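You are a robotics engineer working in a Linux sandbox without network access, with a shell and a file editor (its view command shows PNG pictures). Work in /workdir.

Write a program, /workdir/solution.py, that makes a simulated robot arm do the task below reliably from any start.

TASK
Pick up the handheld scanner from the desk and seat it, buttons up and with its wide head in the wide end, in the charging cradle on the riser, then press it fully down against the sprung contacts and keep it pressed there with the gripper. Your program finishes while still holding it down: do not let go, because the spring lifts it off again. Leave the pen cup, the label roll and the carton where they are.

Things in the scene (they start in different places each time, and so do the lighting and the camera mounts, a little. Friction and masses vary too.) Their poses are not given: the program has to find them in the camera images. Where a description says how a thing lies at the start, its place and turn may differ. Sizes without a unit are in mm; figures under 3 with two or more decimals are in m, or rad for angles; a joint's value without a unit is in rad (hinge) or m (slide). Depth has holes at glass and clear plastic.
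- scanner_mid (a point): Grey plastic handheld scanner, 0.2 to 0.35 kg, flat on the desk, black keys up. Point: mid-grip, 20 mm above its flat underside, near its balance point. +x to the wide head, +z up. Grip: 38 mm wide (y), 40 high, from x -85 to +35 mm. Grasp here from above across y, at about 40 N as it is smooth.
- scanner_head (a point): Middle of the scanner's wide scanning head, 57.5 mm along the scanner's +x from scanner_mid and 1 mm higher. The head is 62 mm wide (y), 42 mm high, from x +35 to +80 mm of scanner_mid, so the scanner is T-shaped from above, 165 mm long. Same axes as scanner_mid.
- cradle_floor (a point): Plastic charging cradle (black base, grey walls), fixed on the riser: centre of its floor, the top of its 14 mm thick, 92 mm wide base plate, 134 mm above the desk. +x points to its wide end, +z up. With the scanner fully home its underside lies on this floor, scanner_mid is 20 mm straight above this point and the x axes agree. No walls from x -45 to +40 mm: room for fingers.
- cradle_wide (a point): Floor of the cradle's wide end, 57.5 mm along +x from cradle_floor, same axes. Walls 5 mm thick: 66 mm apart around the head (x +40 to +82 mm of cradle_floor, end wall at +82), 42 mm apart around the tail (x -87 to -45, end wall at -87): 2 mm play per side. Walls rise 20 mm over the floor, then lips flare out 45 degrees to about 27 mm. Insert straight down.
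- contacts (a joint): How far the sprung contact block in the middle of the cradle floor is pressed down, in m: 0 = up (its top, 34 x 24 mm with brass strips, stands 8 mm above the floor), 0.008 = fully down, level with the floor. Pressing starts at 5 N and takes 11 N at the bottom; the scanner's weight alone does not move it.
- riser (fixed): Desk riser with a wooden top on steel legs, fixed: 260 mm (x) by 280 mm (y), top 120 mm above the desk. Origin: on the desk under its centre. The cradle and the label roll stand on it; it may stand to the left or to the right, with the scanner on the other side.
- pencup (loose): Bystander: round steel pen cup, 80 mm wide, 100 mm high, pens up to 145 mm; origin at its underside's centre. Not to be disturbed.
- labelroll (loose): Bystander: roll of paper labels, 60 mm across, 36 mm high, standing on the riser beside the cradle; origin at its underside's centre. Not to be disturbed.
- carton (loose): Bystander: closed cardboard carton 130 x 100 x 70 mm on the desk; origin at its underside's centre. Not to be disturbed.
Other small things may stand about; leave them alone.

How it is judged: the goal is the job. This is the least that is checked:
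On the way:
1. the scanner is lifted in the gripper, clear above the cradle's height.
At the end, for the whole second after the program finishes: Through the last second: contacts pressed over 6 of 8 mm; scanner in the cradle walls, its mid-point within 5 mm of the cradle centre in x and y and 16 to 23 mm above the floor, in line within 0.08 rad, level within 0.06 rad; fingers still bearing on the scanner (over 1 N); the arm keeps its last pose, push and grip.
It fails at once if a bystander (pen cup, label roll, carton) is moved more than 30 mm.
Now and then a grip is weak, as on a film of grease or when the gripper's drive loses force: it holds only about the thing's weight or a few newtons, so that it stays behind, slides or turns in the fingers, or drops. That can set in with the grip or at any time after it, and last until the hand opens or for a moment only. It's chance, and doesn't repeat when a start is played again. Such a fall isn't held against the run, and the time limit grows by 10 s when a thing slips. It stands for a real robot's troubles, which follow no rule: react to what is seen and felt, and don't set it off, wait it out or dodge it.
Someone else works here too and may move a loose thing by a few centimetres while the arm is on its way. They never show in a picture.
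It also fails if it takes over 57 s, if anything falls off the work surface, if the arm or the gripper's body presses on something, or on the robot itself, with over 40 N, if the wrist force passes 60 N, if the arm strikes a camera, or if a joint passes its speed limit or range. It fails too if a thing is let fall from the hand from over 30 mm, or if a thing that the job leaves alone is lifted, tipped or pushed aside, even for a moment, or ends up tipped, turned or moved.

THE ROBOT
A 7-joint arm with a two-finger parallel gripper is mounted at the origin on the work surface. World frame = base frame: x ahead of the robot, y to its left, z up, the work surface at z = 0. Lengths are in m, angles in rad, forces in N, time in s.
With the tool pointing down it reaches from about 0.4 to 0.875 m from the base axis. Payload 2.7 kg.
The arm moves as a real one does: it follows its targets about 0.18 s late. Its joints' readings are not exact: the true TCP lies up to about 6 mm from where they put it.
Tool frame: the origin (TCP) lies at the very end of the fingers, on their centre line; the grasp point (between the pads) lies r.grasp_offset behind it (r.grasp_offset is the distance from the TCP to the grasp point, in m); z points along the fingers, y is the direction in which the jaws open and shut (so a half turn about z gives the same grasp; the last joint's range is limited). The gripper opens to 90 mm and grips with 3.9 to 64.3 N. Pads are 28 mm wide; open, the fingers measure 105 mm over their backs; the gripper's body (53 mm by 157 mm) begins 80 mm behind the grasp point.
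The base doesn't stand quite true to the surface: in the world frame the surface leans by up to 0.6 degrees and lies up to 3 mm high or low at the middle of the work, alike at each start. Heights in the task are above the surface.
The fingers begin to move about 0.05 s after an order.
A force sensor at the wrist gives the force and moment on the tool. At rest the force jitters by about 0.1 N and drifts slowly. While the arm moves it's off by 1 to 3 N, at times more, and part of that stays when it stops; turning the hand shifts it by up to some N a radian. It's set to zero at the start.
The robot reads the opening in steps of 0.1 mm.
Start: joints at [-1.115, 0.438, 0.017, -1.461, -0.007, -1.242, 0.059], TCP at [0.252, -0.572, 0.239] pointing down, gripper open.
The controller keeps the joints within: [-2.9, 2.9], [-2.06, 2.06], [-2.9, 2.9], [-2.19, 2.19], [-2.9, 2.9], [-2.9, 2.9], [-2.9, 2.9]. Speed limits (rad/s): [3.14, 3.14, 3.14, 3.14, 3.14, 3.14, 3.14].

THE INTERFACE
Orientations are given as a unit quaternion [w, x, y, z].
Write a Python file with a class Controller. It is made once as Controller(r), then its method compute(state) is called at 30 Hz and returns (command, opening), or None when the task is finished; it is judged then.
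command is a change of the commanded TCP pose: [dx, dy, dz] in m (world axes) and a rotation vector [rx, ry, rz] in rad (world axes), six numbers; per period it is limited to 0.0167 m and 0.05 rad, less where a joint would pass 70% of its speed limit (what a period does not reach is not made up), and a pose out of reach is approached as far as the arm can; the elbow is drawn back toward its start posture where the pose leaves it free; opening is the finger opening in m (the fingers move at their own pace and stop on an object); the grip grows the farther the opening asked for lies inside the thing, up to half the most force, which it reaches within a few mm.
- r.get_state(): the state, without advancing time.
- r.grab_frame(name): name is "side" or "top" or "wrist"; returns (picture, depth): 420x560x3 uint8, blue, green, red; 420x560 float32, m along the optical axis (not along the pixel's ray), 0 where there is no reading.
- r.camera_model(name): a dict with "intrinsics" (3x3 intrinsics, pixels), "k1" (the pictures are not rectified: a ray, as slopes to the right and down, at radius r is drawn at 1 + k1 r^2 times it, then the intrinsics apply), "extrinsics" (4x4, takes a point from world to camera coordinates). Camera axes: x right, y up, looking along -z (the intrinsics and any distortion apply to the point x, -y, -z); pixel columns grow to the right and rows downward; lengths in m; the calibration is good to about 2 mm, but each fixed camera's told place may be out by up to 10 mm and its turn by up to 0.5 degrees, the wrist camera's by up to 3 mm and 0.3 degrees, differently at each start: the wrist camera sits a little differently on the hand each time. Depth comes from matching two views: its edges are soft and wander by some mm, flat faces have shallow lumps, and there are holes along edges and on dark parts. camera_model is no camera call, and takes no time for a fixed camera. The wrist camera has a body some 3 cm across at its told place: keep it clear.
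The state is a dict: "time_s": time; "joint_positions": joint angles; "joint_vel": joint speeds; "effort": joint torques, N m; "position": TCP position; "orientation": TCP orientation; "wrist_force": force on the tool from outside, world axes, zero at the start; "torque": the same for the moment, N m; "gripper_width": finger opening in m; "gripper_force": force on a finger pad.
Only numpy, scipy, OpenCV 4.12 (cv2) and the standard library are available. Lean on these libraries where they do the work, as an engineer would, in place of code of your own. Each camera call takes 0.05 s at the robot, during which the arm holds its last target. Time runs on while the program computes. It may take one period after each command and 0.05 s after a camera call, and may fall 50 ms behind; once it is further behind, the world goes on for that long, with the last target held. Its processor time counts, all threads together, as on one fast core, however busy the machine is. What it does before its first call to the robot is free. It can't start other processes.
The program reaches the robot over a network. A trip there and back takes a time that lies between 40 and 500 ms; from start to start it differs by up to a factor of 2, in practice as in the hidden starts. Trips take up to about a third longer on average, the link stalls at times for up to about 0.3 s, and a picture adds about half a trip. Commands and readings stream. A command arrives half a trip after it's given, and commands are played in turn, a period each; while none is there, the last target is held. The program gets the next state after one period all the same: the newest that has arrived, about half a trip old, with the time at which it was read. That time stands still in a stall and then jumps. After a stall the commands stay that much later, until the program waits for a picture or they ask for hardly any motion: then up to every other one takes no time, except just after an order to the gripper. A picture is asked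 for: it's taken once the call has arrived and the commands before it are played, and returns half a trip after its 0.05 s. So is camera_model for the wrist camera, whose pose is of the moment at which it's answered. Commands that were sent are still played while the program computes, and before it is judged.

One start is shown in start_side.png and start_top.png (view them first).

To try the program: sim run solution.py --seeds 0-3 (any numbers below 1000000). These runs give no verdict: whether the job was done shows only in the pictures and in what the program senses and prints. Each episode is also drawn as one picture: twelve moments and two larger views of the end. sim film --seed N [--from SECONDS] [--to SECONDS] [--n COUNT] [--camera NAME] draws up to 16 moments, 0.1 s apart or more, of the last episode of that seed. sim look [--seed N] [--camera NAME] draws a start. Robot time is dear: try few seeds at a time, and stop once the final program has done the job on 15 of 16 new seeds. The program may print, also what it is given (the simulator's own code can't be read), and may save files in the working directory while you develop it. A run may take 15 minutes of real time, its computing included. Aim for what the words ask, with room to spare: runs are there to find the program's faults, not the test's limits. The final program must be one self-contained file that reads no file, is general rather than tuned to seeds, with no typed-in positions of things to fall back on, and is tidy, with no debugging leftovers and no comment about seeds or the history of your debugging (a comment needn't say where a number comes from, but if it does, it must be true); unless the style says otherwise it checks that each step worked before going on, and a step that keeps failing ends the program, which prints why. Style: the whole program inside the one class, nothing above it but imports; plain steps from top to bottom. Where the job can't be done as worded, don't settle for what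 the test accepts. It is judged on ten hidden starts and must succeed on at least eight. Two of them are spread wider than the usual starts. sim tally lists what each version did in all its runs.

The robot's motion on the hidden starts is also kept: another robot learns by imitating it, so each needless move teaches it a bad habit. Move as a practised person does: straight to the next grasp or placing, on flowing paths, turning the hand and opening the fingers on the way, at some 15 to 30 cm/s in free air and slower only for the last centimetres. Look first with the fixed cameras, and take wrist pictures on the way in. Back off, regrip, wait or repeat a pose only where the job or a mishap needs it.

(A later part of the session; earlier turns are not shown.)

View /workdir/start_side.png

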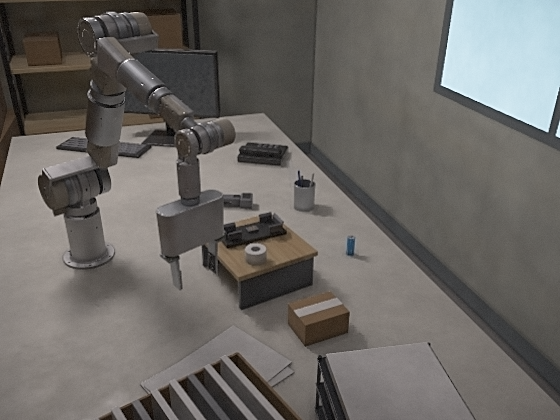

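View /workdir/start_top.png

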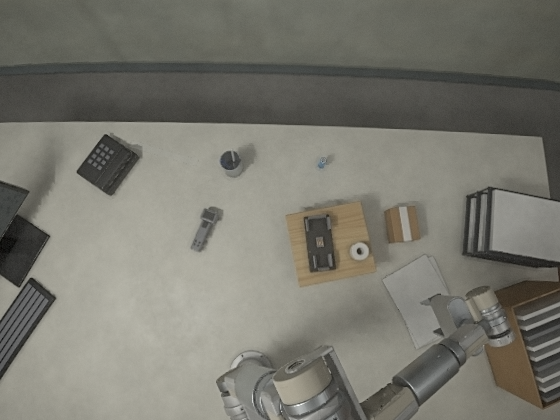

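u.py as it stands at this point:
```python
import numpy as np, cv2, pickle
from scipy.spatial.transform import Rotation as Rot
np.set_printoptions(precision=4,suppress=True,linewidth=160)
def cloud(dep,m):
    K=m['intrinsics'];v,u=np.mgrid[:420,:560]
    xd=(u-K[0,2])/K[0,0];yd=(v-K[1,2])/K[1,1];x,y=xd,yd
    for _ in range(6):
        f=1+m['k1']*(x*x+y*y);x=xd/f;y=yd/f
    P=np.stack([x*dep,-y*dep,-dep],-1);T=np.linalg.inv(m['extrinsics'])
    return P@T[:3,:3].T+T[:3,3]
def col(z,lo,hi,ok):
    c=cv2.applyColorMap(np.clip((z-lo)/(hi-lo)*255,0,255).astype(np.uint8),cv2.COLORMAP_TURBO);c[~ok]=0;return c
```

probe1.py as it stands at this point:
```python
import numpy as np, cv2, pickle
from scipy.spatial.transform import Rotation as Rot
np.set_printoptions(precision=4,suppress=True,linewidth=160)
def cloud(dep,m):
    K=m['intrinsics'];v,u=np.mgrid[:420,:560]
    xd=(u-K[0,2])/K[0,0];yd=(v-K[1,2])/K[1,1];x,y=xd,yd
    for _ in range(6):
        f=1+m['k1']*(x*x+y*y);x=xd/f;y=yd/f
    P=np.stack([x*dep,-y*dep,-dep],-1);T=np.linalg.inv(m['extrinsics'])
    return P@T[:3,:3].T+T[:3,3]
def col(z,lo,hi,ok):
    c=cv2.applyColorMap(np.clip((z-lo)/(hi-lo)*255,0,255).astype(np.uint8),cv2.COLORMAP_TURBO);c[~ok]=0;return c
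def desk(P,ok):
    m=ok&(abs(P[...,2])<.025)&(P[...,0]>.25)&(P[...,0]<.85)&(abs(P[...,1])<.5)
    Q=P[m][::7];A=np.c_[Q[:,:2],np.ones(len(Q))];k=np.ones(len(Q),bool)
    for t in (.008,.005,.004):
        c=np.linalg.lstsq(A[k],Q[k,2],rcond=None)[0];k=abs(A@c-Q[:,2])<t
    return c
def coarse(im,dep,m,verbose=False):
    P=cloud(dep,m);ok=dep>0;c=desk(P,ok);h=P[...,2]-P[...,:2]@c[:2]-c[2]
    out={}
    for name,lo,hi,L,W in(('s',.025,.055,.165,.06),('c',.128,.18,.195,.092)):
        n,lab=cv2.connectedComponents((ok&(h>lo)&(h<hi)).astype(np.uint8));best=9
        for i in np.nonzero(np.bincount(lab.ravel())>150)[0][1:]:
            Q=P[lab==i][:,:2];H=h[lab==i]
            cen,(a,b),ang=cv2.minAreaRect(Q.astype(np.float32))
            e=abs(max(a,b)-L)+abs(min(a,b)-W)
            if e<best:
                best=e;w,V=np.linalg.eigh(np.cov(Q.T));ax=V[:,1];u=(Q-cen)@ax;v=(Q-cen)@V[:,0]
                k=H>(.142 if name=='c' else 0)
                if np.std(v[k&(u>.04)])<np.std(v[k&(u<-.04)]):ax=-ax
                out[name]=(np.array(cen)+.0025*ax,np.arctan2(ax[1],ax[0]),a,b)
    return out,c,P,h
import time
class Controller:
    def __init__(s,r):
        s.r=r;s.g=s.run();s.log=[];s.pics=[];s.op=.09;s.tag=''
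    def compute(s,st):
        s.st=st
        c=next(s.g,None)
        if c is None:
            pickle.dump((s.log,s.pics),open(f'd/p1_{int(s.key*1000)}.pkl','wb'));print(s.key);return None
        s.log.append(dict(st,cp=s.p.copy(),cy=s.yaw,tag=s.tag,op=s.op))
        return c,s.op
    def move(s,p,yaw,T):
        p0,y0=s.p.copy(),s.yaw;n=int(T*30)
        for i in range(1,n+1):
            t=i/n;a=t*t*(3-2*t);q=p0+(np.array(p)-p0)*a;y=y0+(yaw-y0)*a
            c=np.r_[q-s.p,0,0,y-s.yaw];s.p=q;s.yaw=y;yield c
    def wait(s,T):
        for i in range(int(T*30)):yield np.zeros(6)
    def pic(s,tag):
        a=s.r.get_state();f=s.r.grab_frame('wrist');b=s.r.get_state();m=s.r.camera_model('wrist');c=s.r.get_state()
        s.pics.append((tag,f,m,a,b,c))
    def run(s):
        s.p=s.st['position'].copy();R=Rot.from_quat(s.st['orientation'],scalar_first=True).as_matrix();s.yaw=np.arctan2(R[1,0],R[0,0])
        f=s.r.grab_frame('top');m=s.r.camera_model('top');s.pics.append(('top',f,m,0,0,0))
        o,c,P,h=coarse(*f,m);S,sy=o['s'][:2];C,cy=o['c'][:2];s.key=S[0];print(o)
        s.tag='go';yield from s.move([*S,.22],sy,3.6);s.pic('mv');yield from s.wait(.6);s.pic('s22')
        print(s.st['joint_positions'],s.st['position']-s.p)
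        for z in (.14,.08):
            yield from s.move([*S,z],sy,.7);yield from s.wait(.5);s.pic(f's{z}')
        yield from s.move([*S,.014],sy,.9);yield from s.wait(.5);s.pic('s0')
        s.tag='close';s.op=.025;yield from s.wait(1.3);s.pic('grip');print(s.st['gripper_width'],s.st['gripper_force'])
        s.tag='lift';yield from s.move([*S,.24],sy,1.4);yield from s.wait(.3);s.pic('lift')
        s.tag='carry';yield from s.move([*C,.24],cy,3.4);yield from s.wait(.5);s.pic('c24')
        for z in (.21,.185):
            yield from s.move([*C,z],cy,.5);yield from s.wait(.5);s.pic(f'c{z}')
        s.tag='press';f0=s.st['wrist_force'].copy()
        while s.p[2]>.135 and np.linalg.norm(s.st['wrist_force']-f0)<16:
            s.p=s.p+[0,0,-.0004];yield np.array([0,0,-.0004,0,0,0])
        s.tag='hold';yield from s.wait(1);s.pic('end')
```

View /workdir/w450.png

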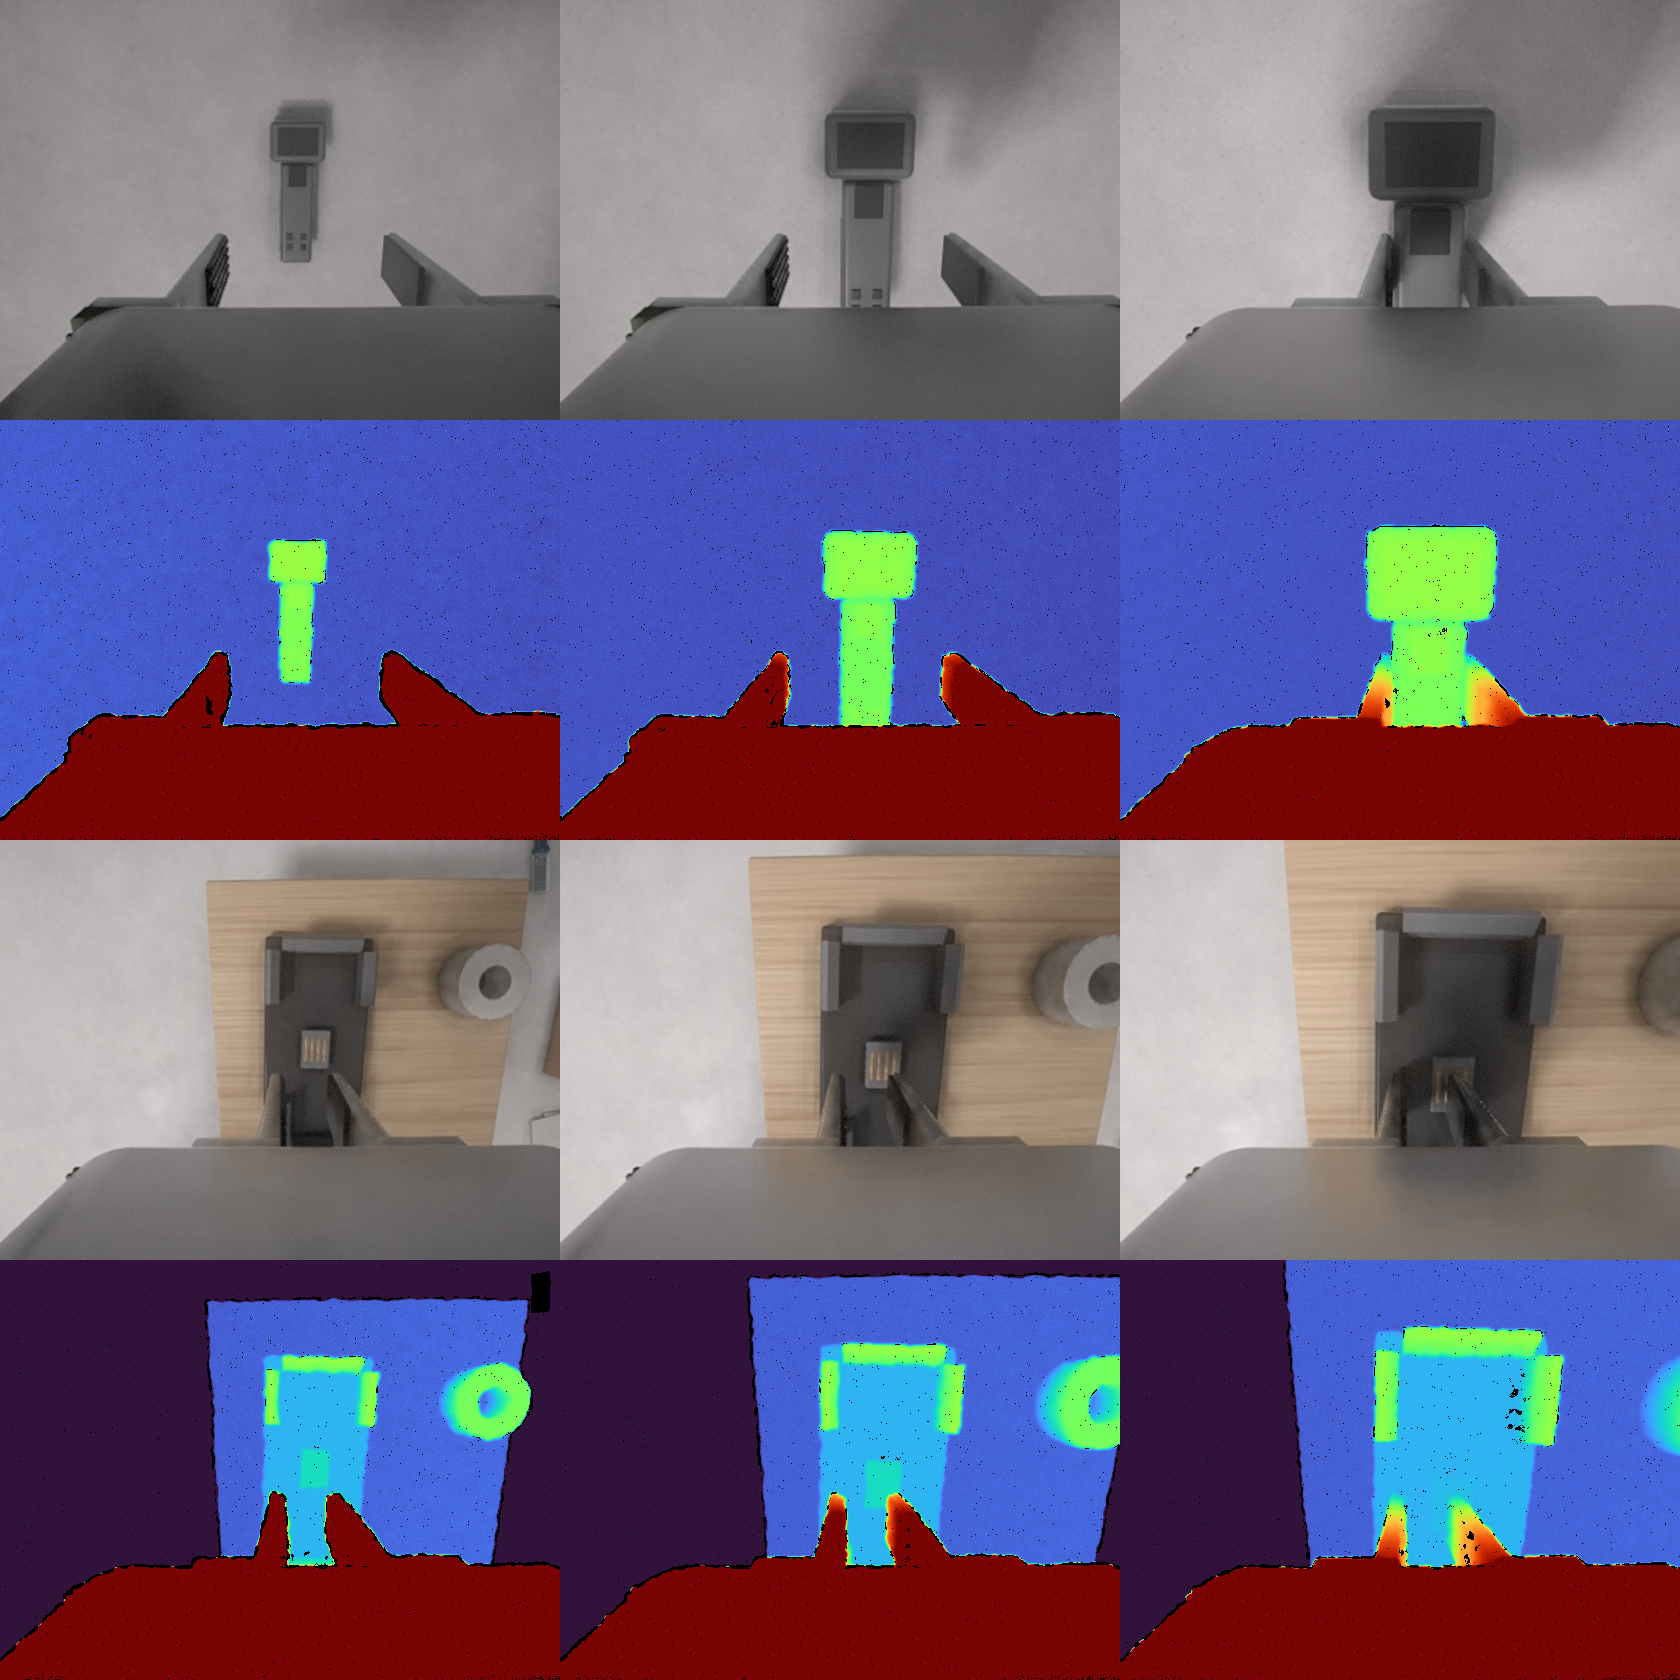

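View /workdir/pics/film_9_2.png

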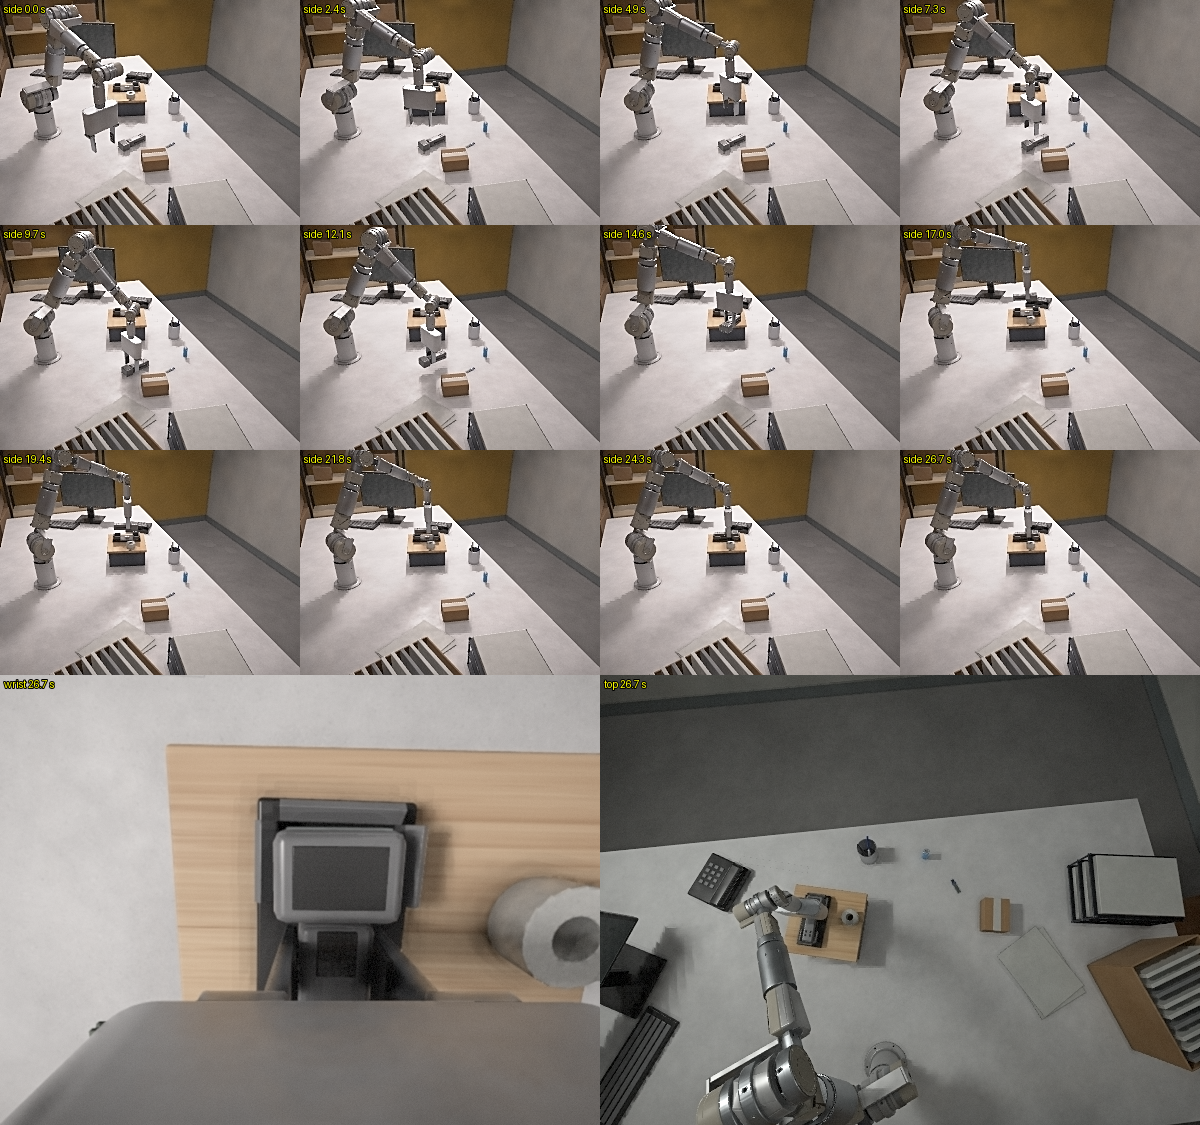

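```bash
cd /workdir; python3 -c "
from u import *
log,pics=pickle.load(open('d/p1_458.pkl','rb'))
ims=[]
for tag,(im,dep),m,a,b,c in pics[1:]:
    if tag in('c24','c0.21','c0.185'):
        P=cloud(dep,m)
        ims.append(np.vstack([im[40:320,170:450],col(P[...,2],.11,.19,dep>0)[40:320,170:450]]))
cv2.imwrite('m.png',cv2.resize(np.hstack(ims),None,fx=2,fy=2,interpolation=cv2.INTER_NEAREST))
# plan views
out=[]
for f,tags in (('450',('s0.14','grip','c24','c0.185')),):
  log,pics=pickle.load(open(f'd/p1_{f}.pkl','rb'))
  for tag,(im,dep),m,a,b,c in pics[1:]:
    if tag in tags:
        P=cloud(dep,m);R=Rot.from_quat(b['orientation'],scalar_first=True).as_matrix()
        Q=(P-b['position'])@R; z=P[...,2]-(0 if tag[0]!='c' else .12)
        k=(dep>0)&(z<.06)&(abs(Q[...,0])<.11)&(abs(Q[...,1])<.055)
        C=col(z,-.005,.05,k);I=np.zeros((881,441+250,3),np.uint8)
        for q,cc,zz in zip(Q[k],C[k],z[k]):
            cv2.circle(I,(int(220+q[1]*4000),int(440-q[0]*4000)),1,cc.tolist(),-1)
            if abs(q[1])<.005: cv2.circle(I,(int(470+zz*4000),int(440-q[0]*4000)),0,(255,255,255),-1)
        S=np.zeros((250,691,3),np.uint8)
        for q,zz in zip(Q[k],z[k]):
            if abs(q[0]-.06)<.01: cv2.circle(S,(int(220+q[1]*4000),int(220-zz*4000)),0,(255,255,255),-1)
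        out.append(np.vstack([I,S]))
cv2.imwrite('m2.png',np.hstack(out[1:]))
"
```

View /workdir/m.png

View /workdir/m2.png

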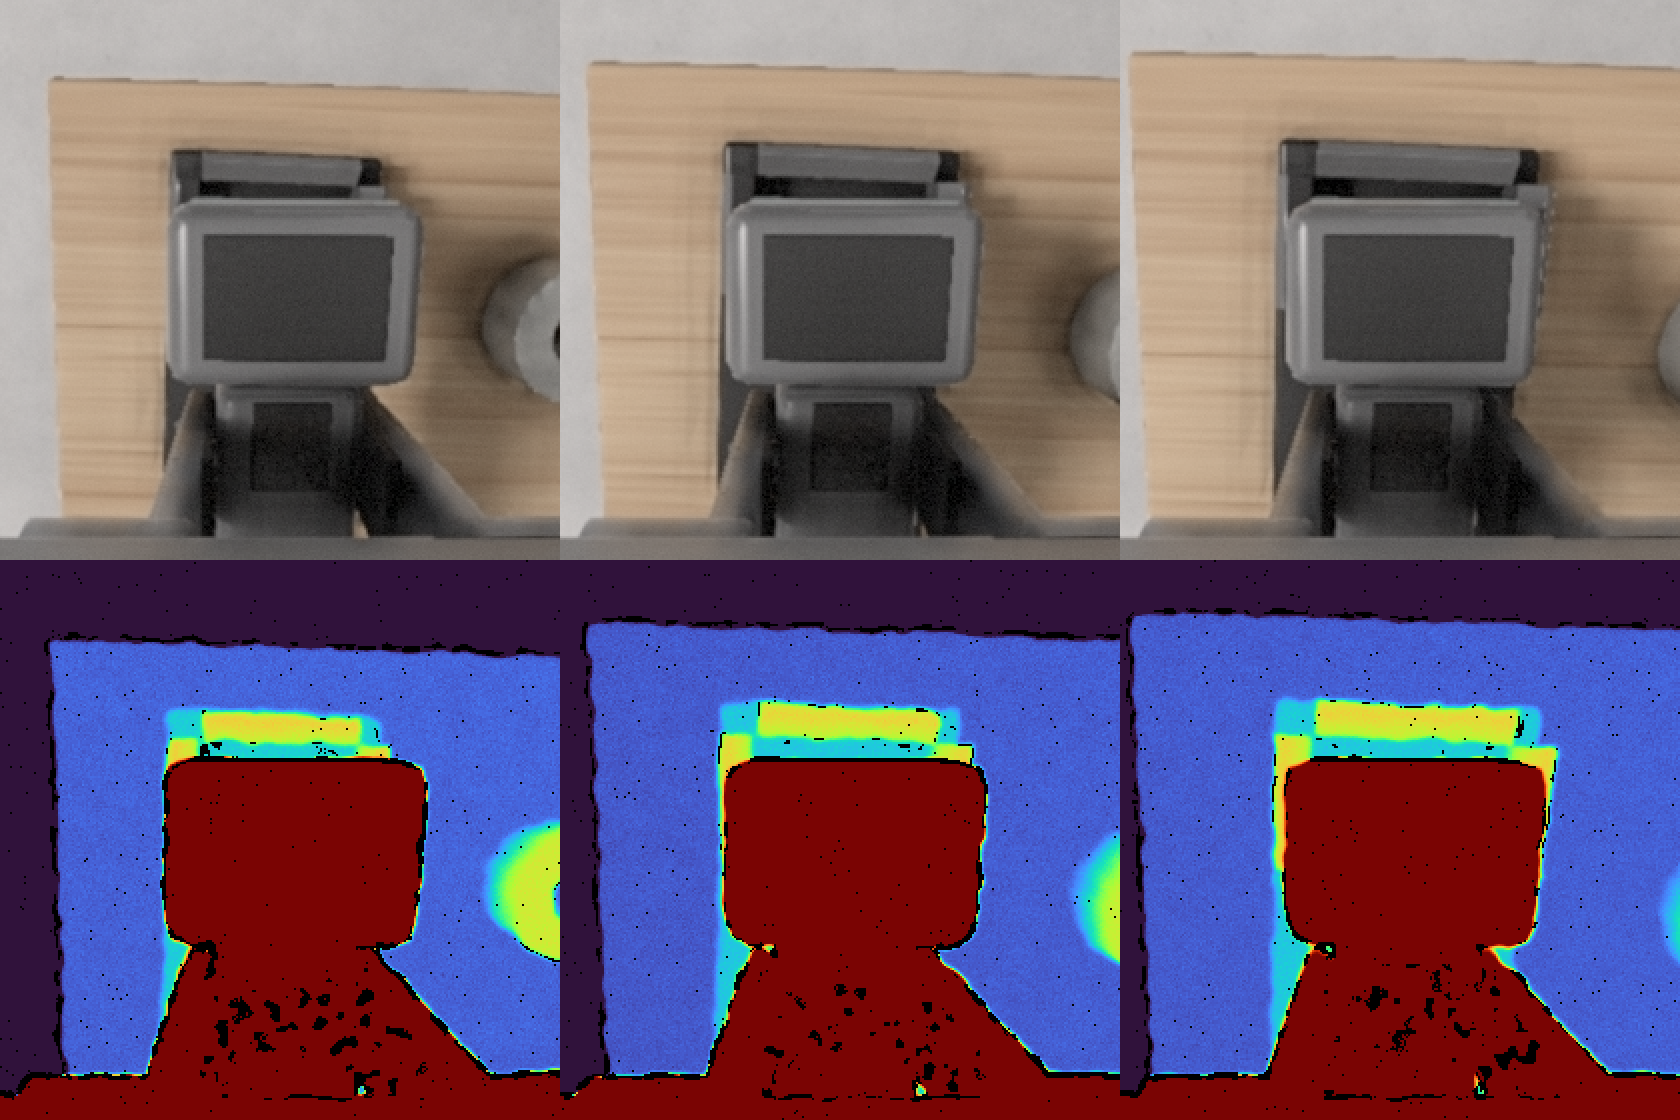

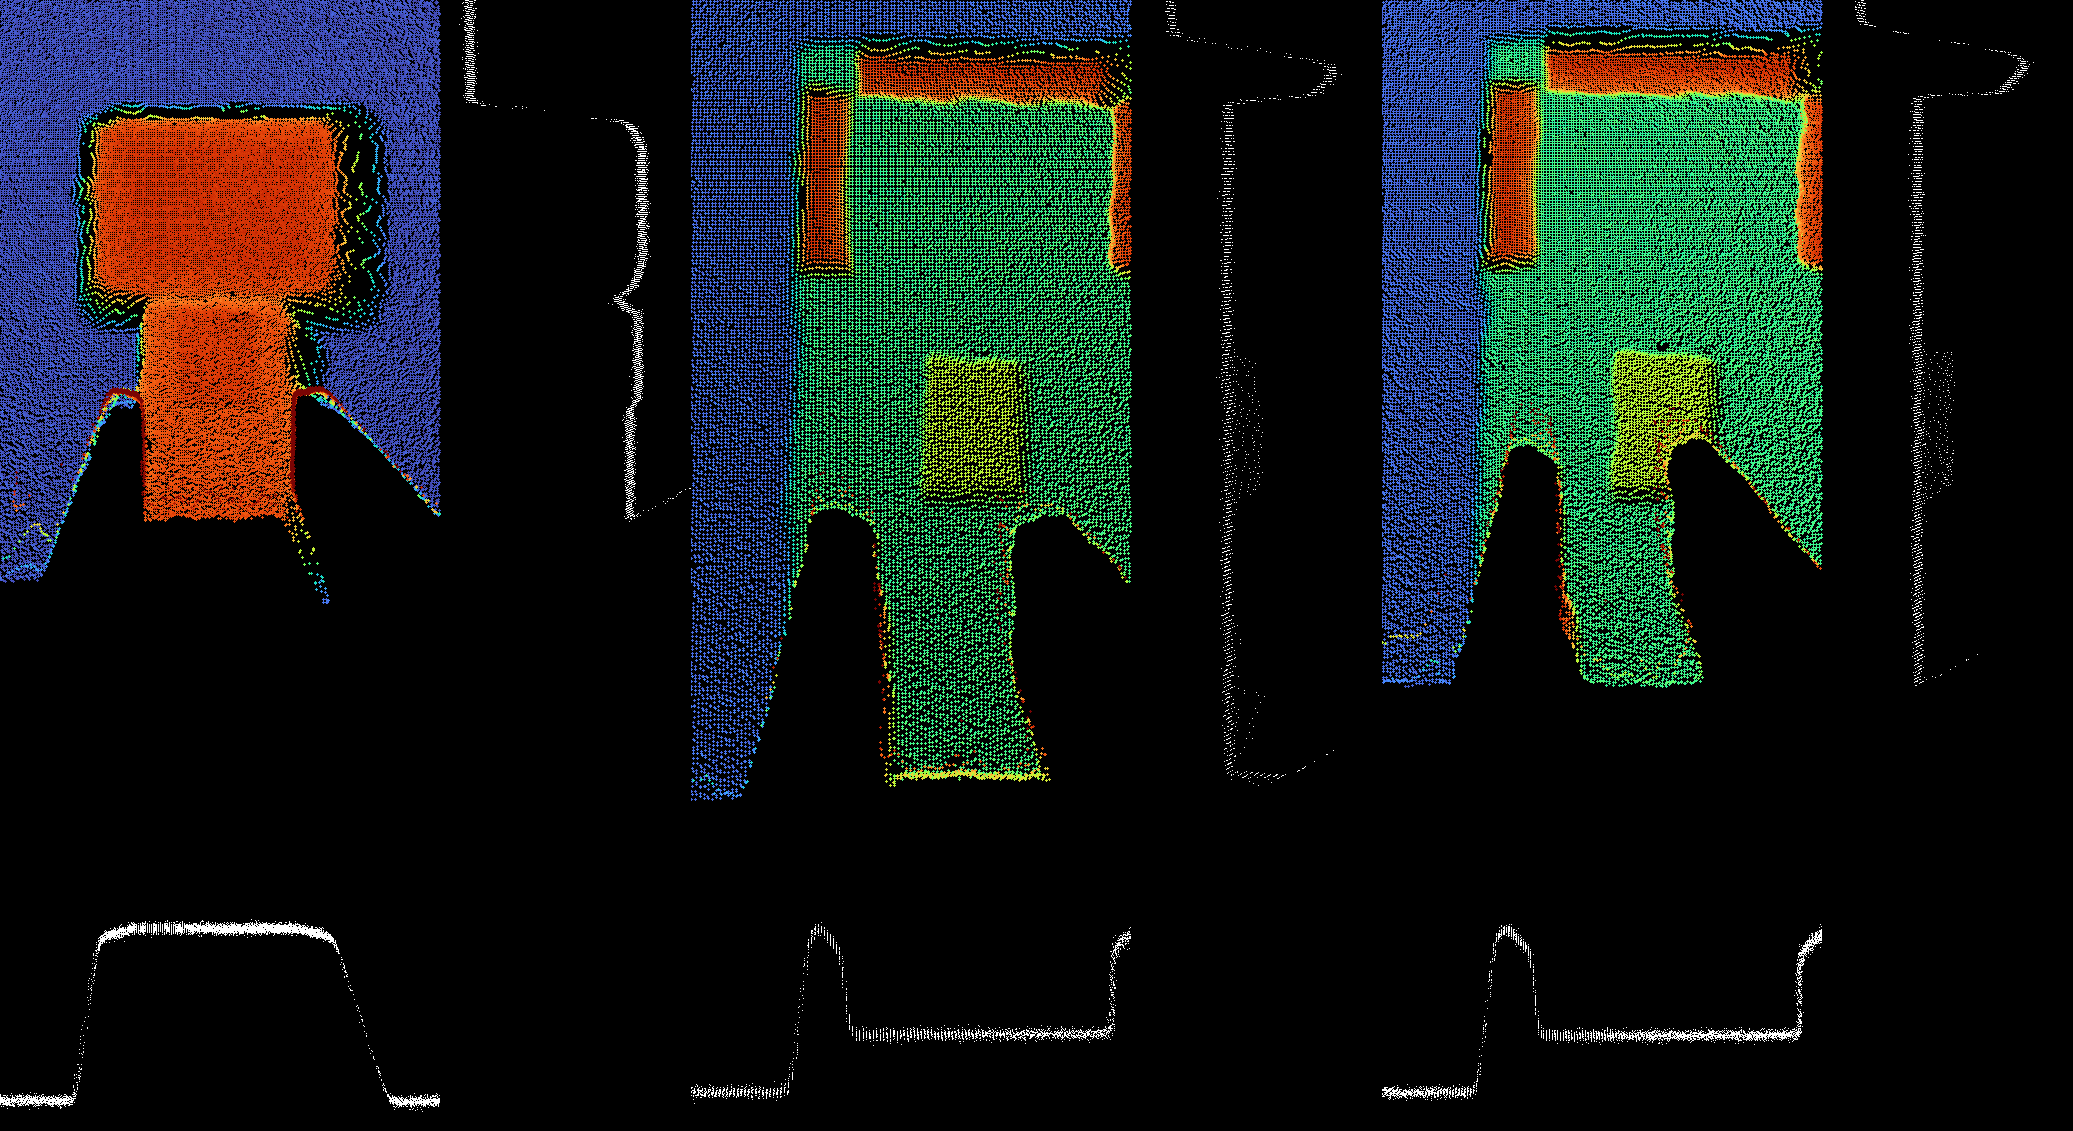

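```bash
cd /workdir; python3 - <<'E'
s=open('probe1.py').read()
i=s.index("        s.tag='go'")
s=s[:i].replace("p1_","p2_").replace("m=s.r.camera_model('wrist');c=s.r.get_state()","m=s.wm;c=s.ws").replace("        f=s.r.grab_frame('top')","        s.wm=s.r.camera_model('wrist');s.ws=s.r.get_state()\n        f=s.r.grab_frame('top')")+'''
        az=np.arctan2(S[1],S[0])
        s.tag='go';yield from s.move([*S,.22],az+2.0,4.0)
        s.tag='lim+';yield from s.move([*S,.22],az+3.25,1.4);yield from s.wait(1.2)
        s.tag='back';yield from s.move([*S,.22],az,3.5);yield from s.wait(.6);s.pic('rest')
        s.tag='mv'
        for v in (.004,-.004,-.004,.004):
            for i in range(18):
                s.p=s.p+[0,v,0];yield np.array([0,v,0,0,0,0])
            s.pic('mv')
        yield from s.wait(.8);s.pic('rest')
        s.tag='lim-';yield from s.move([*S,.22],az-3.25,3.5);yield from s.wait(1.2)
        s.tag='rev'
        for v,n in ((-.002,20),(.016,1),(0,20)):
            for i in range(n):
                s.p=s.p+[0,0,v];yield np.array([0,0,v,0,0,0])
'''
open('probe2.py','w').write(s)
E
sim run probe2.py --seeds 3 | grep -v -i warn; cat > v2.py <<'E'
from u import *
log,pics=pickle.load(open('d/p2_548.pkl','rb'))
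for i,l in enumerate(log):
    R=Rot.from_quat(l['orientation'],scalar_first=True).as_matrix()
    if l['tag'][:3]=='lim' and i%8==0 or l['tag']=='rev' or i%30==0:
        print(l['tag'],'%.2f'%l['time_s'],'%.3f'%((np.arctan2(R[1,0],R[0,0])-l['cy']+np.pi)%(2*np.pi)-np.pi),R[:2,2].round(3),l['cp'],l['position'],l['joint_positions'].round(2))
def H(st):
    T=np.eye(4);T[:3,:3]=Rot.from_quat(st['orientation'],scalar_first=True).as_matrix();T[:3,3]=st['position'];return T
for tag,(im,dep),m,a,b,c in pics[1:]:
    m=dict(m,extrinsics=m['extrinsics']@H(c)@np.linalg.inv(H(b)))
    P=cloud(dep,m);k=(dep>0)&(P[...,2]>.033)&(P[...,2]<.05)&(np.linalg.norm(P[...,:2]-[.548,.143],axis=-1)<.11)
    n,lab=cv2.connectedComponents(k.astype(np.uint8));k=lab==np.bincount(lab.ravel())[1:].argmax()+1
    print(tag,a['time_s'],b['time_s'],a['position'],b['position'],a['joint_vel'][0].round(3),b['joint_vel'][0].round(3),cv2.minAreaRect(P[k][:,:2].astype(np.float32)))
    print([(round(l['time_s'],3),round(l['position'][1],4)) for l in log if a['time_s']-.1<l['time_s']<b['time_s']+.4])
E
python3 v2.py | sed 's/np.float64//g'
```

```text
seed 3: ran (22.62 s)
  peaks (forces smoothed over 0.04 s; joint_speed as a share of its limit): {'wrist_N': 1.11, 'joint_speed': 0.54}; upsets: ['scanner was moved 25 mm at 3.2 s']
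  printed:
    {'s': (array([0.5468, 0.1425]), np.float64(3.108858114467081), 0.06058936193585396, 0.1702561229467392), 'c': (array([ 0.5286, -0.0834]), np.float64(-0.007342986276884319), 0.10055425763130188, 0.21185337007045746)}
    0.546822156311676
seed 3 drawn, picture: /workdir/pics/film_10_3.png
1 run
Traceback (most recent call last):
  File "/workdir/v2.py", line 2, in <module>
    log,pics=pickle.load(open('d/p2_548.pkl','rb'))
                         ~~~~^^^^^^^^^^^^^^^^^^^^^
FileNotFoundError: [Errno 2] No such file or directory: 'd/p2_548.pkl'
```

```bash
cd /workdir; sed -i 's/p2_548/p2_546/' v2.py; python3 v2.py | sed 's/np.float64//g'
```

```text
go 0.00 -0.001 [-0.001  0.002] [ 0.2518 -0.5715  0.2376] [ 0.2517 -0.5716  0.2376] [-1.11  0.44  0.02 -1.46 -0.01 -1.24  0.06]
go 1.20 -0.244 [0.001 0.   ] [ 0.3006 -0.4533  0.2347] [ 0.2794 -0.5047  0.2373] [-1.06  0.34  0.07 -1.61 -0.02 -1.2  -0.15]
go 2.20 -0.355 [-0.    -0.002] [ 0.403  -0.2056  0.2286] [ 0.3721 -0.2815  0.2322] [-0.78  0.12  0.23 -1.91 -0.03 -1.12 -0.78]
go 3.20 -0.289 [ 0.004 -0.003] [0.5035 0.0375 0.2226] [ 0.4754 -0.024   0.2265] [-0.35  0.12  0.41 -1.93 -0.06 -1.1  -1.38]
lim+ 4.20 -0.037 [0.005 0.002] [0.5468 0.1425 0.22  ] [0.5415 0.1372 0.223 ] [-0.05  0.28  0.45 -1.74 -0.13 -1.14 -1.78]
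lim+ 4.47 -0.138 [ 0.002 -0.003] [0.5468 0.1425 0.22  ] [0.5469 0.1411 0.2212] [-0.01  0.29  0.41 -1.72 -0.13 -1.15 -1.83]
lim+ 4.73 -0.295 [ 0.003 -0.005] [0.5468 0.1425 0.22  ] [0.5476 0.1406 0.2211] [ 0.    0.3   0.39 -1.72 -0.13 -1.15 -1.97]
lim+ 5.00 -0.361 [ 0.003 -0.005] [0.5468 0.1425 0.22  ] [0.5476 0.1406 0.2211] [ 0.    0.3   0.39 -1.72 -0.13 -1.15 -2.26]
lim+ 5.20 -0.342 [ 0.003 -0.003] [0.5468 0.1425 0.22  ] [0.548  0.1403 0.2212] [-0.    0.3   0.4  -1.72 -0.13 -1.15 -2.52]
lim+ 5.27 -0.322 [ 0.003 -0.002] [0.5468 0.1425 0.22  ] [0.5482 0.1408 0.2213] [-0.01  0.3   0.4  -1.72 -0.13 -1.15 -2.6 ]
lim+ 5.53 -0.178 [-0.  0.] [0.5468 0.1425 0.22  ] [0.5505 0.1408 0.2199] [-0.13  0.3   0.55 -1.74 -0.17 -1.16 -2.85]
lim+ 5.80 -0.029 [0.003 0.003] [0.5468 0.1425 0.22  ] [0.55   0.1428 0.2222] [-0.39  0.3   0.9  -1.79 -0.25 -1.17 -2.89]
lim+ 6.07 -0.007 [0.002 0.001] [0.5468 0.1425 0.22  ] [0.5485 0.1424 0.2219] [-0.43  0.3   0.95 -1.8  -0.27 -1.17 -2.89]
lim+ 6.20 -0.004 [0.001 0.   ] [0.5468 0.1425 0.22  ] [0.5475 0.1427 0.2214] [-0.43  0.3   0.96 -1.8  -0.27 -1.17 -2.89]
lim+ 6.33 -0.004 [0. 0.] [0.5468 0.1425 0.22  ] [0.5472 0.1424 0.2211] [-0.44  0.3   0.96 -1.8  -0.27 -1.17 -2.89]
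lim+ 6.60 -0.004 [-0.  0.] [0.5468 0.1425 0.22  ] [0.547  0.142  0.2209] [-0.44  0.3   0.96 -1.8  -0.27 -1.17 -2.89]
back 7.19 0.112 [-0.  0.] [0.5468 0.1425 0.22  ] [0.547  0.142  0.2209] [-0.44  0.3   0.96 -1.8  -0.27 -1.17 -2.87]
back 8.20 0.452 [-0.019 -0.007] [0.5468 0.1425 0.22  ] [0.542  0.1398 0.2138] [-0.23  0.3   0.69 -1.77 -0.2  -1.17 -2.24]
back 9.20 0.454 [-0.011 -0.008] [0.5468 0.1425 0.22  ] [0.542  0.1398 0.2181] [ 0.09  0.31  0.29 -1.71 -0.1  -1.16 -1.03]
back 10.20 0.135 [-0.011 -0.008] [0.5468 0.1425 0.22  ] [0.5421 0.1398 0.2179] [ 0.27  0.33  0.05 -1.66 -0.02 -1.16 -0.06]
mv 11.44 -0.008 [0.002 0.   ] [0.5468 0.1825 0.22  ] [0.5476 0.1487 0.2209] [ 0.32  0.34  0.01 -1.64 -0.   -1.15  0.08]
mv 12.78 -0.005 [-0.    -0.001] [0.5468 0.1265 0.22  ] [0.5471 0.1447 0.221 ] [ 0.32  0.34 -0.01 -1.64  0.   -1.15  0.07]
mv 13.94 -0.014 [0.003 0.003] [0.5468 0.1345 0.22  ] [0.5454 0.0972 0.2218] [ 0.26  0.32 -0.04 -1.67  0.02 -1.14 -0.02]
lim- 15.28 0.013 [0. 0.] [0.5468 0.1425 0.22  ] [0.5468 0.1436 0.2208] [ 0.32  0.34 -0.01 -1.65  0.   -1.15  0.06]
lim- 15.41 0.053 [0. 0.] [0.5468 0.1425 0.22  ] [0.5468 0.1438 0.2208] [ 0.32  0.34 -0.01 -1.65  0.   -1.15  0.06]
lim- 15.68 0.145 [ 0.001 -0.003] [0.5468 0.1425 0.22  ] [0.5474 0.1414 0.221 ] [ 0.33  0.35 -0.02 -1.64  0.01 -1.15  0.11]
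lim- 15.94 0.229 [ 0.002 -0.003] [0.5468 0.1425 0.22  ] [0.5475 0.1416 0.221 ] [ 0.35  0.35 -0.05 -1.64  0.01 -1.15  0.25]
lim- 16.21 0.295 [ 0.001 -0.003] [0.5468 0.1425 0.22  ] [0.5472 0.1416 0.2209] [ 0.38  0.36 -0.08 -1.63  0.03 -1.15  0.46]
lim- 16.27 0.317 [ 0.001 -0.003] [0.5468 0.1425 0.22  ] [0.5472 0.1416 0.2209] [ 0.38  0.36 -0.09 -1.63  0.03 -1.15  0.51]
lim- 16.48 0.343 [ 0.001 -0.003] [0.5468 0.1425 0.22  ] [0.5472 0.1416 0.2209] [ 0.41  0.37 -0.13 -1.62  0.05 -1.15  0.73]
lim- 16.74 0.373 [ 0.001 -0.003] [0.5468 0.1425 0.22  ] [0.5471 0.1416 0.2209] [ 0.45  0.38 -0.18 -1.62  0.07 -1.16  1.04]
lim- 17.01 0.385 [ 0.    -0.003] [0.5468 0.1425 0.22  ] [0.5471 0.1416 0.2209] [ 0.48  0.39 -0.23 -1.61  0.09 -1.16  1.38]
lim- 17.27 0.379 [ 0.    -0.003] [0.5468 0.1425 0.22  ] [0.5471 0.1416 0.2209] [ 0.52  0.4  -0.28 -1.6   0.11 -1.16  1.73]
lim- 17.54 0.355 [ 0.    -0.003] [0.5468 0.1425 0.22  ] [0.5471 0.1416 0.2209] [ 0.55  0.41 -0.32 -1.59  0.13 -1.16  2.08]
lim- 17.81 0.313 [ 0.    -0.003] [0.5468 0.1425 0.22  ] [0.5471 0.1416 0.2209] [ 0.58  0.42 -0.36 -1.58  0.15 -1.17  2.4 ]
lim- 18.07 0.253 [ 0.    -0.003] [0.5468 0.1425 0.22  ] [0.547  0.1417 0.2209] [ 0.6   0.43 -0.39 -1.58  0.17 -1.17  2.68]
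lim- 18.27 0.198 [-0.002  0.001] [0.5468 0.1425 0.22  ] [0.5464 0.1428 0.2206] [ 0.65  0.45 -0.48 -1.56  0.22 -1.18  2.83]
lim- 18.34 0.176 [-0.003  0.002] [0.5468 0.1425 0.22  ] [0.5462 0.1427 0.2202] [ 0.69  0.48 -0.54 -1.55  0.26 -1.19  2.86]
lim- 18.61 0.078 [-0.005 -0.002] [0.5468 0.1425 0.22  ] [0.5462 0.1415 0.2193] [ 0.83  0.59 -0.8  -1.51  0.43 -1.23  2.89]
lim- 18.88 0.007 [-0.002 -0.004] [0.5468 0.1425 0.22  ] [0.5467 0.1416 0.2201] [ 0.89  0.65 -0.92 -1.5   0.53 -1.26  2.89]
lim- 19.14 -0.003 [-0. -0.] [0.5468 0.1425 0.22  ] [0.5469 0.1419 0.221 ] [ 0.89  0.66 -0.93 -1.49  0.54 -1.26  2.89]
lim- 19.27 -0.004 [-0.  0.] [0.5468 0.1425 0.22  ] [0.5469 0.1419 0.221 ] [ 0.89  0.66 -0.93 -1.49  0.54 -1.26  2.89]
lim- 19.41 -0.004 [-0.  0.] [0.5468 0.1425 0.22  ] [0.5469 0.142  0.221 ] [ 0.89  0.66 -0.93 -1.49  0.54 -1.26  2.89]
lim- 19.68 -0.004 [-0.  0.] [0.5468 0.1425 0.22  ] [0.5469 0.1421 0.2209] [ 0.89  0.66 -0.94 -1.49  0.54 -1.26  2.89]
rev 19.88 -0.004 [-0.  0.] [0.5468 0.1425 0.218 ] [0.5469 0.1421 0.2208] [ 0.89  0.66 -0.94 -1.49  0.54 -1.26  2.89]
rev 19.90 -0.004 [-0.  0.] [0.5468 0.1425 0.216 ] [0.5469 0.1421 0.2209] [ 0.89  0.66 -0.94 -1.49  0.54 -1.26  2.89]
rev 19.94 -0.004 [-0.  0.] [0.5468 0.1425 0.214 ] [0.5469 0.1421 0.2209] [ 0.89  0.66 -0.94 -1.49  0.54 -1.26  2.89]
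rev 19.98 -0.004 [-0.  0.] [0.5468 0.1425 0.212 ] [0.5469 0.1421 0.2209] [ 0.89  0.66 -0.94 -1.49  0.54 -1.26  2.89]
rev 20.01 -0.004 [-0.  0.] [0.5468 0.1425 0.21  ] [0.5469 0.1421 0.2208] [ 0.89  0.66 -0.94 -1.49  0.54 -1.26  2.89]
rev 20.04 -0.004 [-0.  0.] [0.5468 0.1425 0.208 ] [0.5469 0.1421 0.2208] [ 0.89  0.66 -0.94 -1.49  0.54 -1.26  2.89]
rev 20.07 -0.004 [-0.  0.] [0.5468 0.1425 0.206 ] [0.5469 0.1423 0.2206] [ 0.89  0.66 -0.94 -1.49  0.54 -1.26  2.89]
rev 20.11 -0.004 [-0.001  0.   ] [0.5468 0.1425 0.204 ] [0.5469 0.1425 0.2202] [ 0.89  0.66 -0.94 -1.49  0.54 -1.26  2.89]
rev 20.14 -0.004 [-0.001  0.001] [0.5468 0.1425 0.202 ] [0.547  0.1428 0.2198] [ 0.89  0.66 -0.94 -1.49  0.54 -1.26  2.89]
rev 20.18 -0.004 [0.001 0.   ] [0.5468 0.1425 0.2   ] [0.5478 0.143  0.2191] [ 0.89  0.66 -0.94 -1.49  0.55 -1.26  2.89]
rev 20.21 -0.003 [ 0.003 -0.   ] [0.5468 0.1425 0.198 ] [0.5487 0.1429 0.2181] [ 0.89  0.66 -0.94 -1.5   0.55 -1.26  2.89]
rev 20.24 -0.003 [ 0.005 -0.001] [0.5468 0.1425 0.196 ] [0.549  0.1426 0.2166] [ 0.89  0.66 -0.94 -1.5   0.55 -1.25  2.89]
rev 20.27 -0.004 [ 0.005 -0.001] [0.5468 0.1425 0.194 ] [0.549  0.1422 0.2148] [ 0.89  0.67 -0.94 -1.5   0.55 -1.25  2.89]
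rev 20.31 -0.005 [ 0.005 -0.002] [0.5468 0.1425 0.192 ] [0.5487 0.1416 0.2129] [ 0.89  0.67 -0.94 -1.5   0.55 -1.25  2.88]
rev 20.33 -0.005 [ 0.005 -0.002] [0.5468 0.1425 0.19  ] [0.5485 0.1413 0.2113] [ 0.89  0.67 -0.93 -1.51  0.55 -1.24  2.88]
rev 20.38 -0.005 [ 0.004 -0.003] [0.5468 0.1425 0.188 ] [0.5481 0.1414 0.2085] [ 0.89  0.67 -0.93 -1.51  0.55 -1.24  2.88]
rev 20.41 -0.004 [ 0.004 -0.002] [0.5468 0.1425 0.186 ] [0.5477 0.1419 0.206 ] [ 0.89  0.67 -0.93 -1.51  0.55 -1.23  2.88]
rev 20.44 -0.003 [ 0.003 -0.002] [0.5468 0.1425 0.184 ] [0.5474 0.1424 0.2036] [ 0.89  0.67 -0.93 -1.52  0.56 -1.23  2.88]
rev 20.48 -0.003 [ 0.002 -0.001] [0.5468 0.1425 0.182 ] [0.5472 0.1427 0.2012] [ 0.89  0.68 -0.93 -1.52  0.56 -1.23  2.88]
rev 20.51 -0.002 [ 0.002 -0.001] [0.5468 0.1425 0.18  ] [0.5471 0.1429 0.1988] [ 0.89  0.68 -0.92 -1.52  0.56 -1.22  2.88]
rev 20.54 -0.002 [ 0.001 -0.001] [0.5468 0.1425 0.196 ] [0.547  0.143  0.1965] [ 0.89  0.68 -0.92 -1.53  0.56 -1.22  2.88]
rev 20.57 -0.002 [ 0.001 -0.001] [0.5468 0.1425 0.196 ] [0.5469 0.143  0.1949] [ 0.89  0.68 -0.92 -1.53  0.56 -1.22  2.87]
rev 20.61 -0.002 [ 0.001 -0.001] [0.5468 0.1425 0.196 ] [0.5469 0.1429 0.1921] [ 0.89  0.68 -0.92 -1.53  0.56 -1.21  2.87]
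rev 20.64 -0.003 [ 0.    -0.001] [0.5468 0.1425 0.196 ] [0.5469 0.1428 0.19  ] [ 0.89  0.68 -0.92 -1.53  0.57 -1.21  2.87]
rev 20.68 -0.003 [-0.    -0.001] [0.5468 0.1425 0.196 ] [0.5468 0.1426 0.188 ] [ 0.89  0.69 -0.92 -1.54  0.57 -1.2   2.87]
rev 20.71 -0.003 [-0.001 -0.001] [0.5468 0.1425 0.196 ] [0.5465 0.1427 0.1872] [ 0.89  0.69 -0.92 -1.54  0.57 -1.2   2.87]
rev 20.74 -0.003 [-0.001  0.   ] [0.5468 0.1425 0.196 ] [0.5465 0.143  0.1871] [ 0.89  0.69 -0.92 -1.54  0.57 -1.2   2.87]
rev 20.77 -0.003 [-0.003  0.001] [0.5468 0.1425 0.196 ] [0.5459 0.1431 0.1871] [ 0.89  0.69 -0.92 -1.54  0.57 -1.21  2.87]
rev 20.81 -0.003 [-0.006  0.001] [0.5468 0.1425 0.196 ] [0.545  0.143  0.1876] [ 0.89  0.69 -0.92 -1.54  0.57 -1.21  2.87]
rev 20.84 -0.004 [-0.007  0.001] [0.5468 0.1425 0.196 ] [0.5447 0.1425 0.1885] [ 0.89  0.69 -0.92 -1.53  0.57 -1.21  2.87]
rev 20.88 -0.005 [-0.007  0.001] [0.5468 0.1425 0.196 ] [0.5449 0.1419 0.1896] [ 0.89  0.69 -0.92 -1.53  0.57 -1.22  2.87]
rev 20.91 -0.006 [-0.006  0.   ] [0.5468 0.1425 0.196 ] [0.5454 0.1413 0.1908] [ 0.89  0.69 -0.92 -1.53  0.57 -1.22  2.87]
rev 20.94 -0.007 [-0.005 -0.   ] [0.5468 0.1425 0.196 ] [0.5459 0.1408 0.1918] [ 0.89  0.69 -0.93 -1.53  0.57 -1.22  2.87]
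rev 20.98 -0.007 [-0.004 -0.001] [0.5468 0.1425 0.196 ] [0.5462 0.1405 0.1926] [ 0.89  0.69 -0.93 -1.53  0.57 -1.22  2.87]
rev 21.01 -0.007 [-0.004 -0.001] [0.5468 0.1425 0.196 ] [0.5464 0.1404 0.1933] [ 0.89  0.69 -0.93 -1.53  0.57 -1.22  2.87]
rev 21.04 -0.007 [-0.003 -0.001] [0.5468 0.1425 0.196 ] [0.5466 0.1405 0.1938] [ 0.89  0.69 -0.93 -1.53  0.57 -1.22  2.87]
rev 21.07 -0.006 [-0.003 -0.001] [0.5468 0.1425 0.196 ] [0.5466 0.1406 0.1941] [ 0.89  0.69 -0.93 -1.53  0.57 -1.22  2.87]
rev 21.11 -0.006 [-0.003 -0.002] [0.5468 0.1425 0.196 ] [0.5467 0.1408 0.1944] [ 0.89  0.69 -0.93 -1.53  0.57 -1.22  2.87]
rev 21.14 -0.006 [-0.003 -0.002] [0.5468 0.1425 0.196 ] [0.5467 0.141  0.1946] [ 0.89  0.69 -0.93 -1.53  0.57 -1.22  2.87]
rev 21.18 -0.005 [-0.003 -0.002] [0.5468 0.1425 0.196 ] [0.5467 0.1411 0.1948] [ 0.89  0.69 -0.93 -1.52  0.57 -1.22  2.87]
rev 21.21 -0.005 [-0.003 -0.002] [0.5468 0.1425 0.196 ] [0.5467 0.1413 0.195 ] [ 0.89  0.69 -0.93 -1.52  0.57 -1.22  2.87]
rest 10.8917 11.15 [0.5464 0.1418 0.2206] [0.5468 0.1421 0.2208] 0.015 0.008 ((0.5441048741340637, 0.17527638375759125), (0.06014405936002731, 0.16661465167999268), 87.73898315429688)
[(10.8, (0.1416)), (10.833, (0.1417)), (10.867, (0.1418)), (10.892, (0.1418)), (11.183, (0.1421)), (11.217, (0.1421)), (11.25, (0.1421)), (11.283, (0.1421)), (11.308, (0.1423)), (11.35, (0.1433)), (11.383, (0.1448)), (11.417, (0.1469)), (11.442, (0.1487)), (11.483, (0.1522)), (11.517, (0.1553))]
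mv 11.7417 11.9167 [0.5477 0.1835 0.2208] [0.5473 0.2048 0.2208] 0.162 0.13 ((0.5422924160957336, 0.18045921623706818), (0.061761368066072464, 0.16858899593353271), 81.97932434082031)
[(11.65, (0.1712)), (11.683, (0.1759)), (11.717, (0.1803)), (11.742, (0.1835)), (11.95, (0.208)), (11.983, (0.2103)), (12.017, (0.2118)), (12.05, (0.2128)), (12.083, (0.213)), (12.117, (0.213)), (12.15, (0.213)), (12.183, (0.2124)), (12.217, (0.2111)), (12.25, (0.2089)), (12.283, (0.2057))]
mv 12.5167 12.675 [0.5469 0.1724 0.2197] [0.5471 0.1525 0.2207] -0.157 -0.133 ((0.544364869594574, 0.1684514284133911), (0.16695940494537354, 0.06184551864862442), 1.1047682762145996)
[(12.45, (0.1816)), (12.483, (0.1769)), (12.517, (0.1724)), (12.708, (0.1491)), (12.742, (0.1465)), (12.775, (0.1447)), (12.808, (0.1435)), (12.842, (0.1427)), (12.875, (0.1415)), (12.908, (0.1397)), (12.942, (0.1373)), (12.975, (0.1343)), (13.008, (0.1308)), (13.042, (0.127)), (13.075, (0.1231))]
mv 13.275 13.4417 [0.547  0.099  0.2209] [0.547  0.0793 0.2209] -0.164 -0.138 ((0.5434612035751343, 0.16090670228004456), (0.06268743425607681, 0.16477739810943604), 86.3177261352539)
[(13.208, (0.107)), (13.242, (0.103)), (13.275, (0.099)), (13.475, (0.0762)), (13.508, (0.0739)), (13.542, (0.0723)), (13.575, (0.0714)), (13.608, (0.0712)), (13.642, (0.0712)), (13.675, (0.0714)), (13.708, (0.0724)), (13.742, (0.0741)), (13.775, (0.0764)), (13.808, (0.0792)), (13.842, (0.0828))]
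mv 14.0417 14.2083 [0.547  0.1118 0.2228] [0.547  0.1327 0.2218] 0.176 0.138 ((0.5433575510978699, 0.18468248844146729), (0.061346735805273056, 0.1655835062265396), 86.71080780029297)
[(13.975, (0.1024)), (14.008, (0.1072)), (14.042, (0.1118)), (14.242, (0.1359)), (14.275, (0.1382)), (14.308, (0.1398)), (14.342, (0.1408)), (14.367, (0.1412)), (14.408, (0.1416)), (14.442, (0.1417)), (14.475, (0.1418)), (14.508, (0.1419)), (14.542, (0.1419)), (14.575, (0.142))]
rest 15.0083 15.175 [0.5469 0.1431 0.2208] [0.5468 0.1435 0.2208] 0.005 0.004 ((0.5436894297599792, 0.17544205486774445), (0.0602731928229332, 0.16698691248893738), 87.87753295898438)
[(14.942, (0.1429)), (14.975, (0.143)), (15.008, (0.1431)), (15.208, (0.1436)), (15.242, (0.1436)), (15.275, (0.1436)), (15.308, (0.1436)), (15.342, (0.1437)), (15.375, (0.1437)), (15.408, (0.1438)), (15.442, (0.1436)), (15.475, (0.1433)), (15.508, (0.1429)), (15.542, (0.1425)), (15.575, (0.1421))]
```

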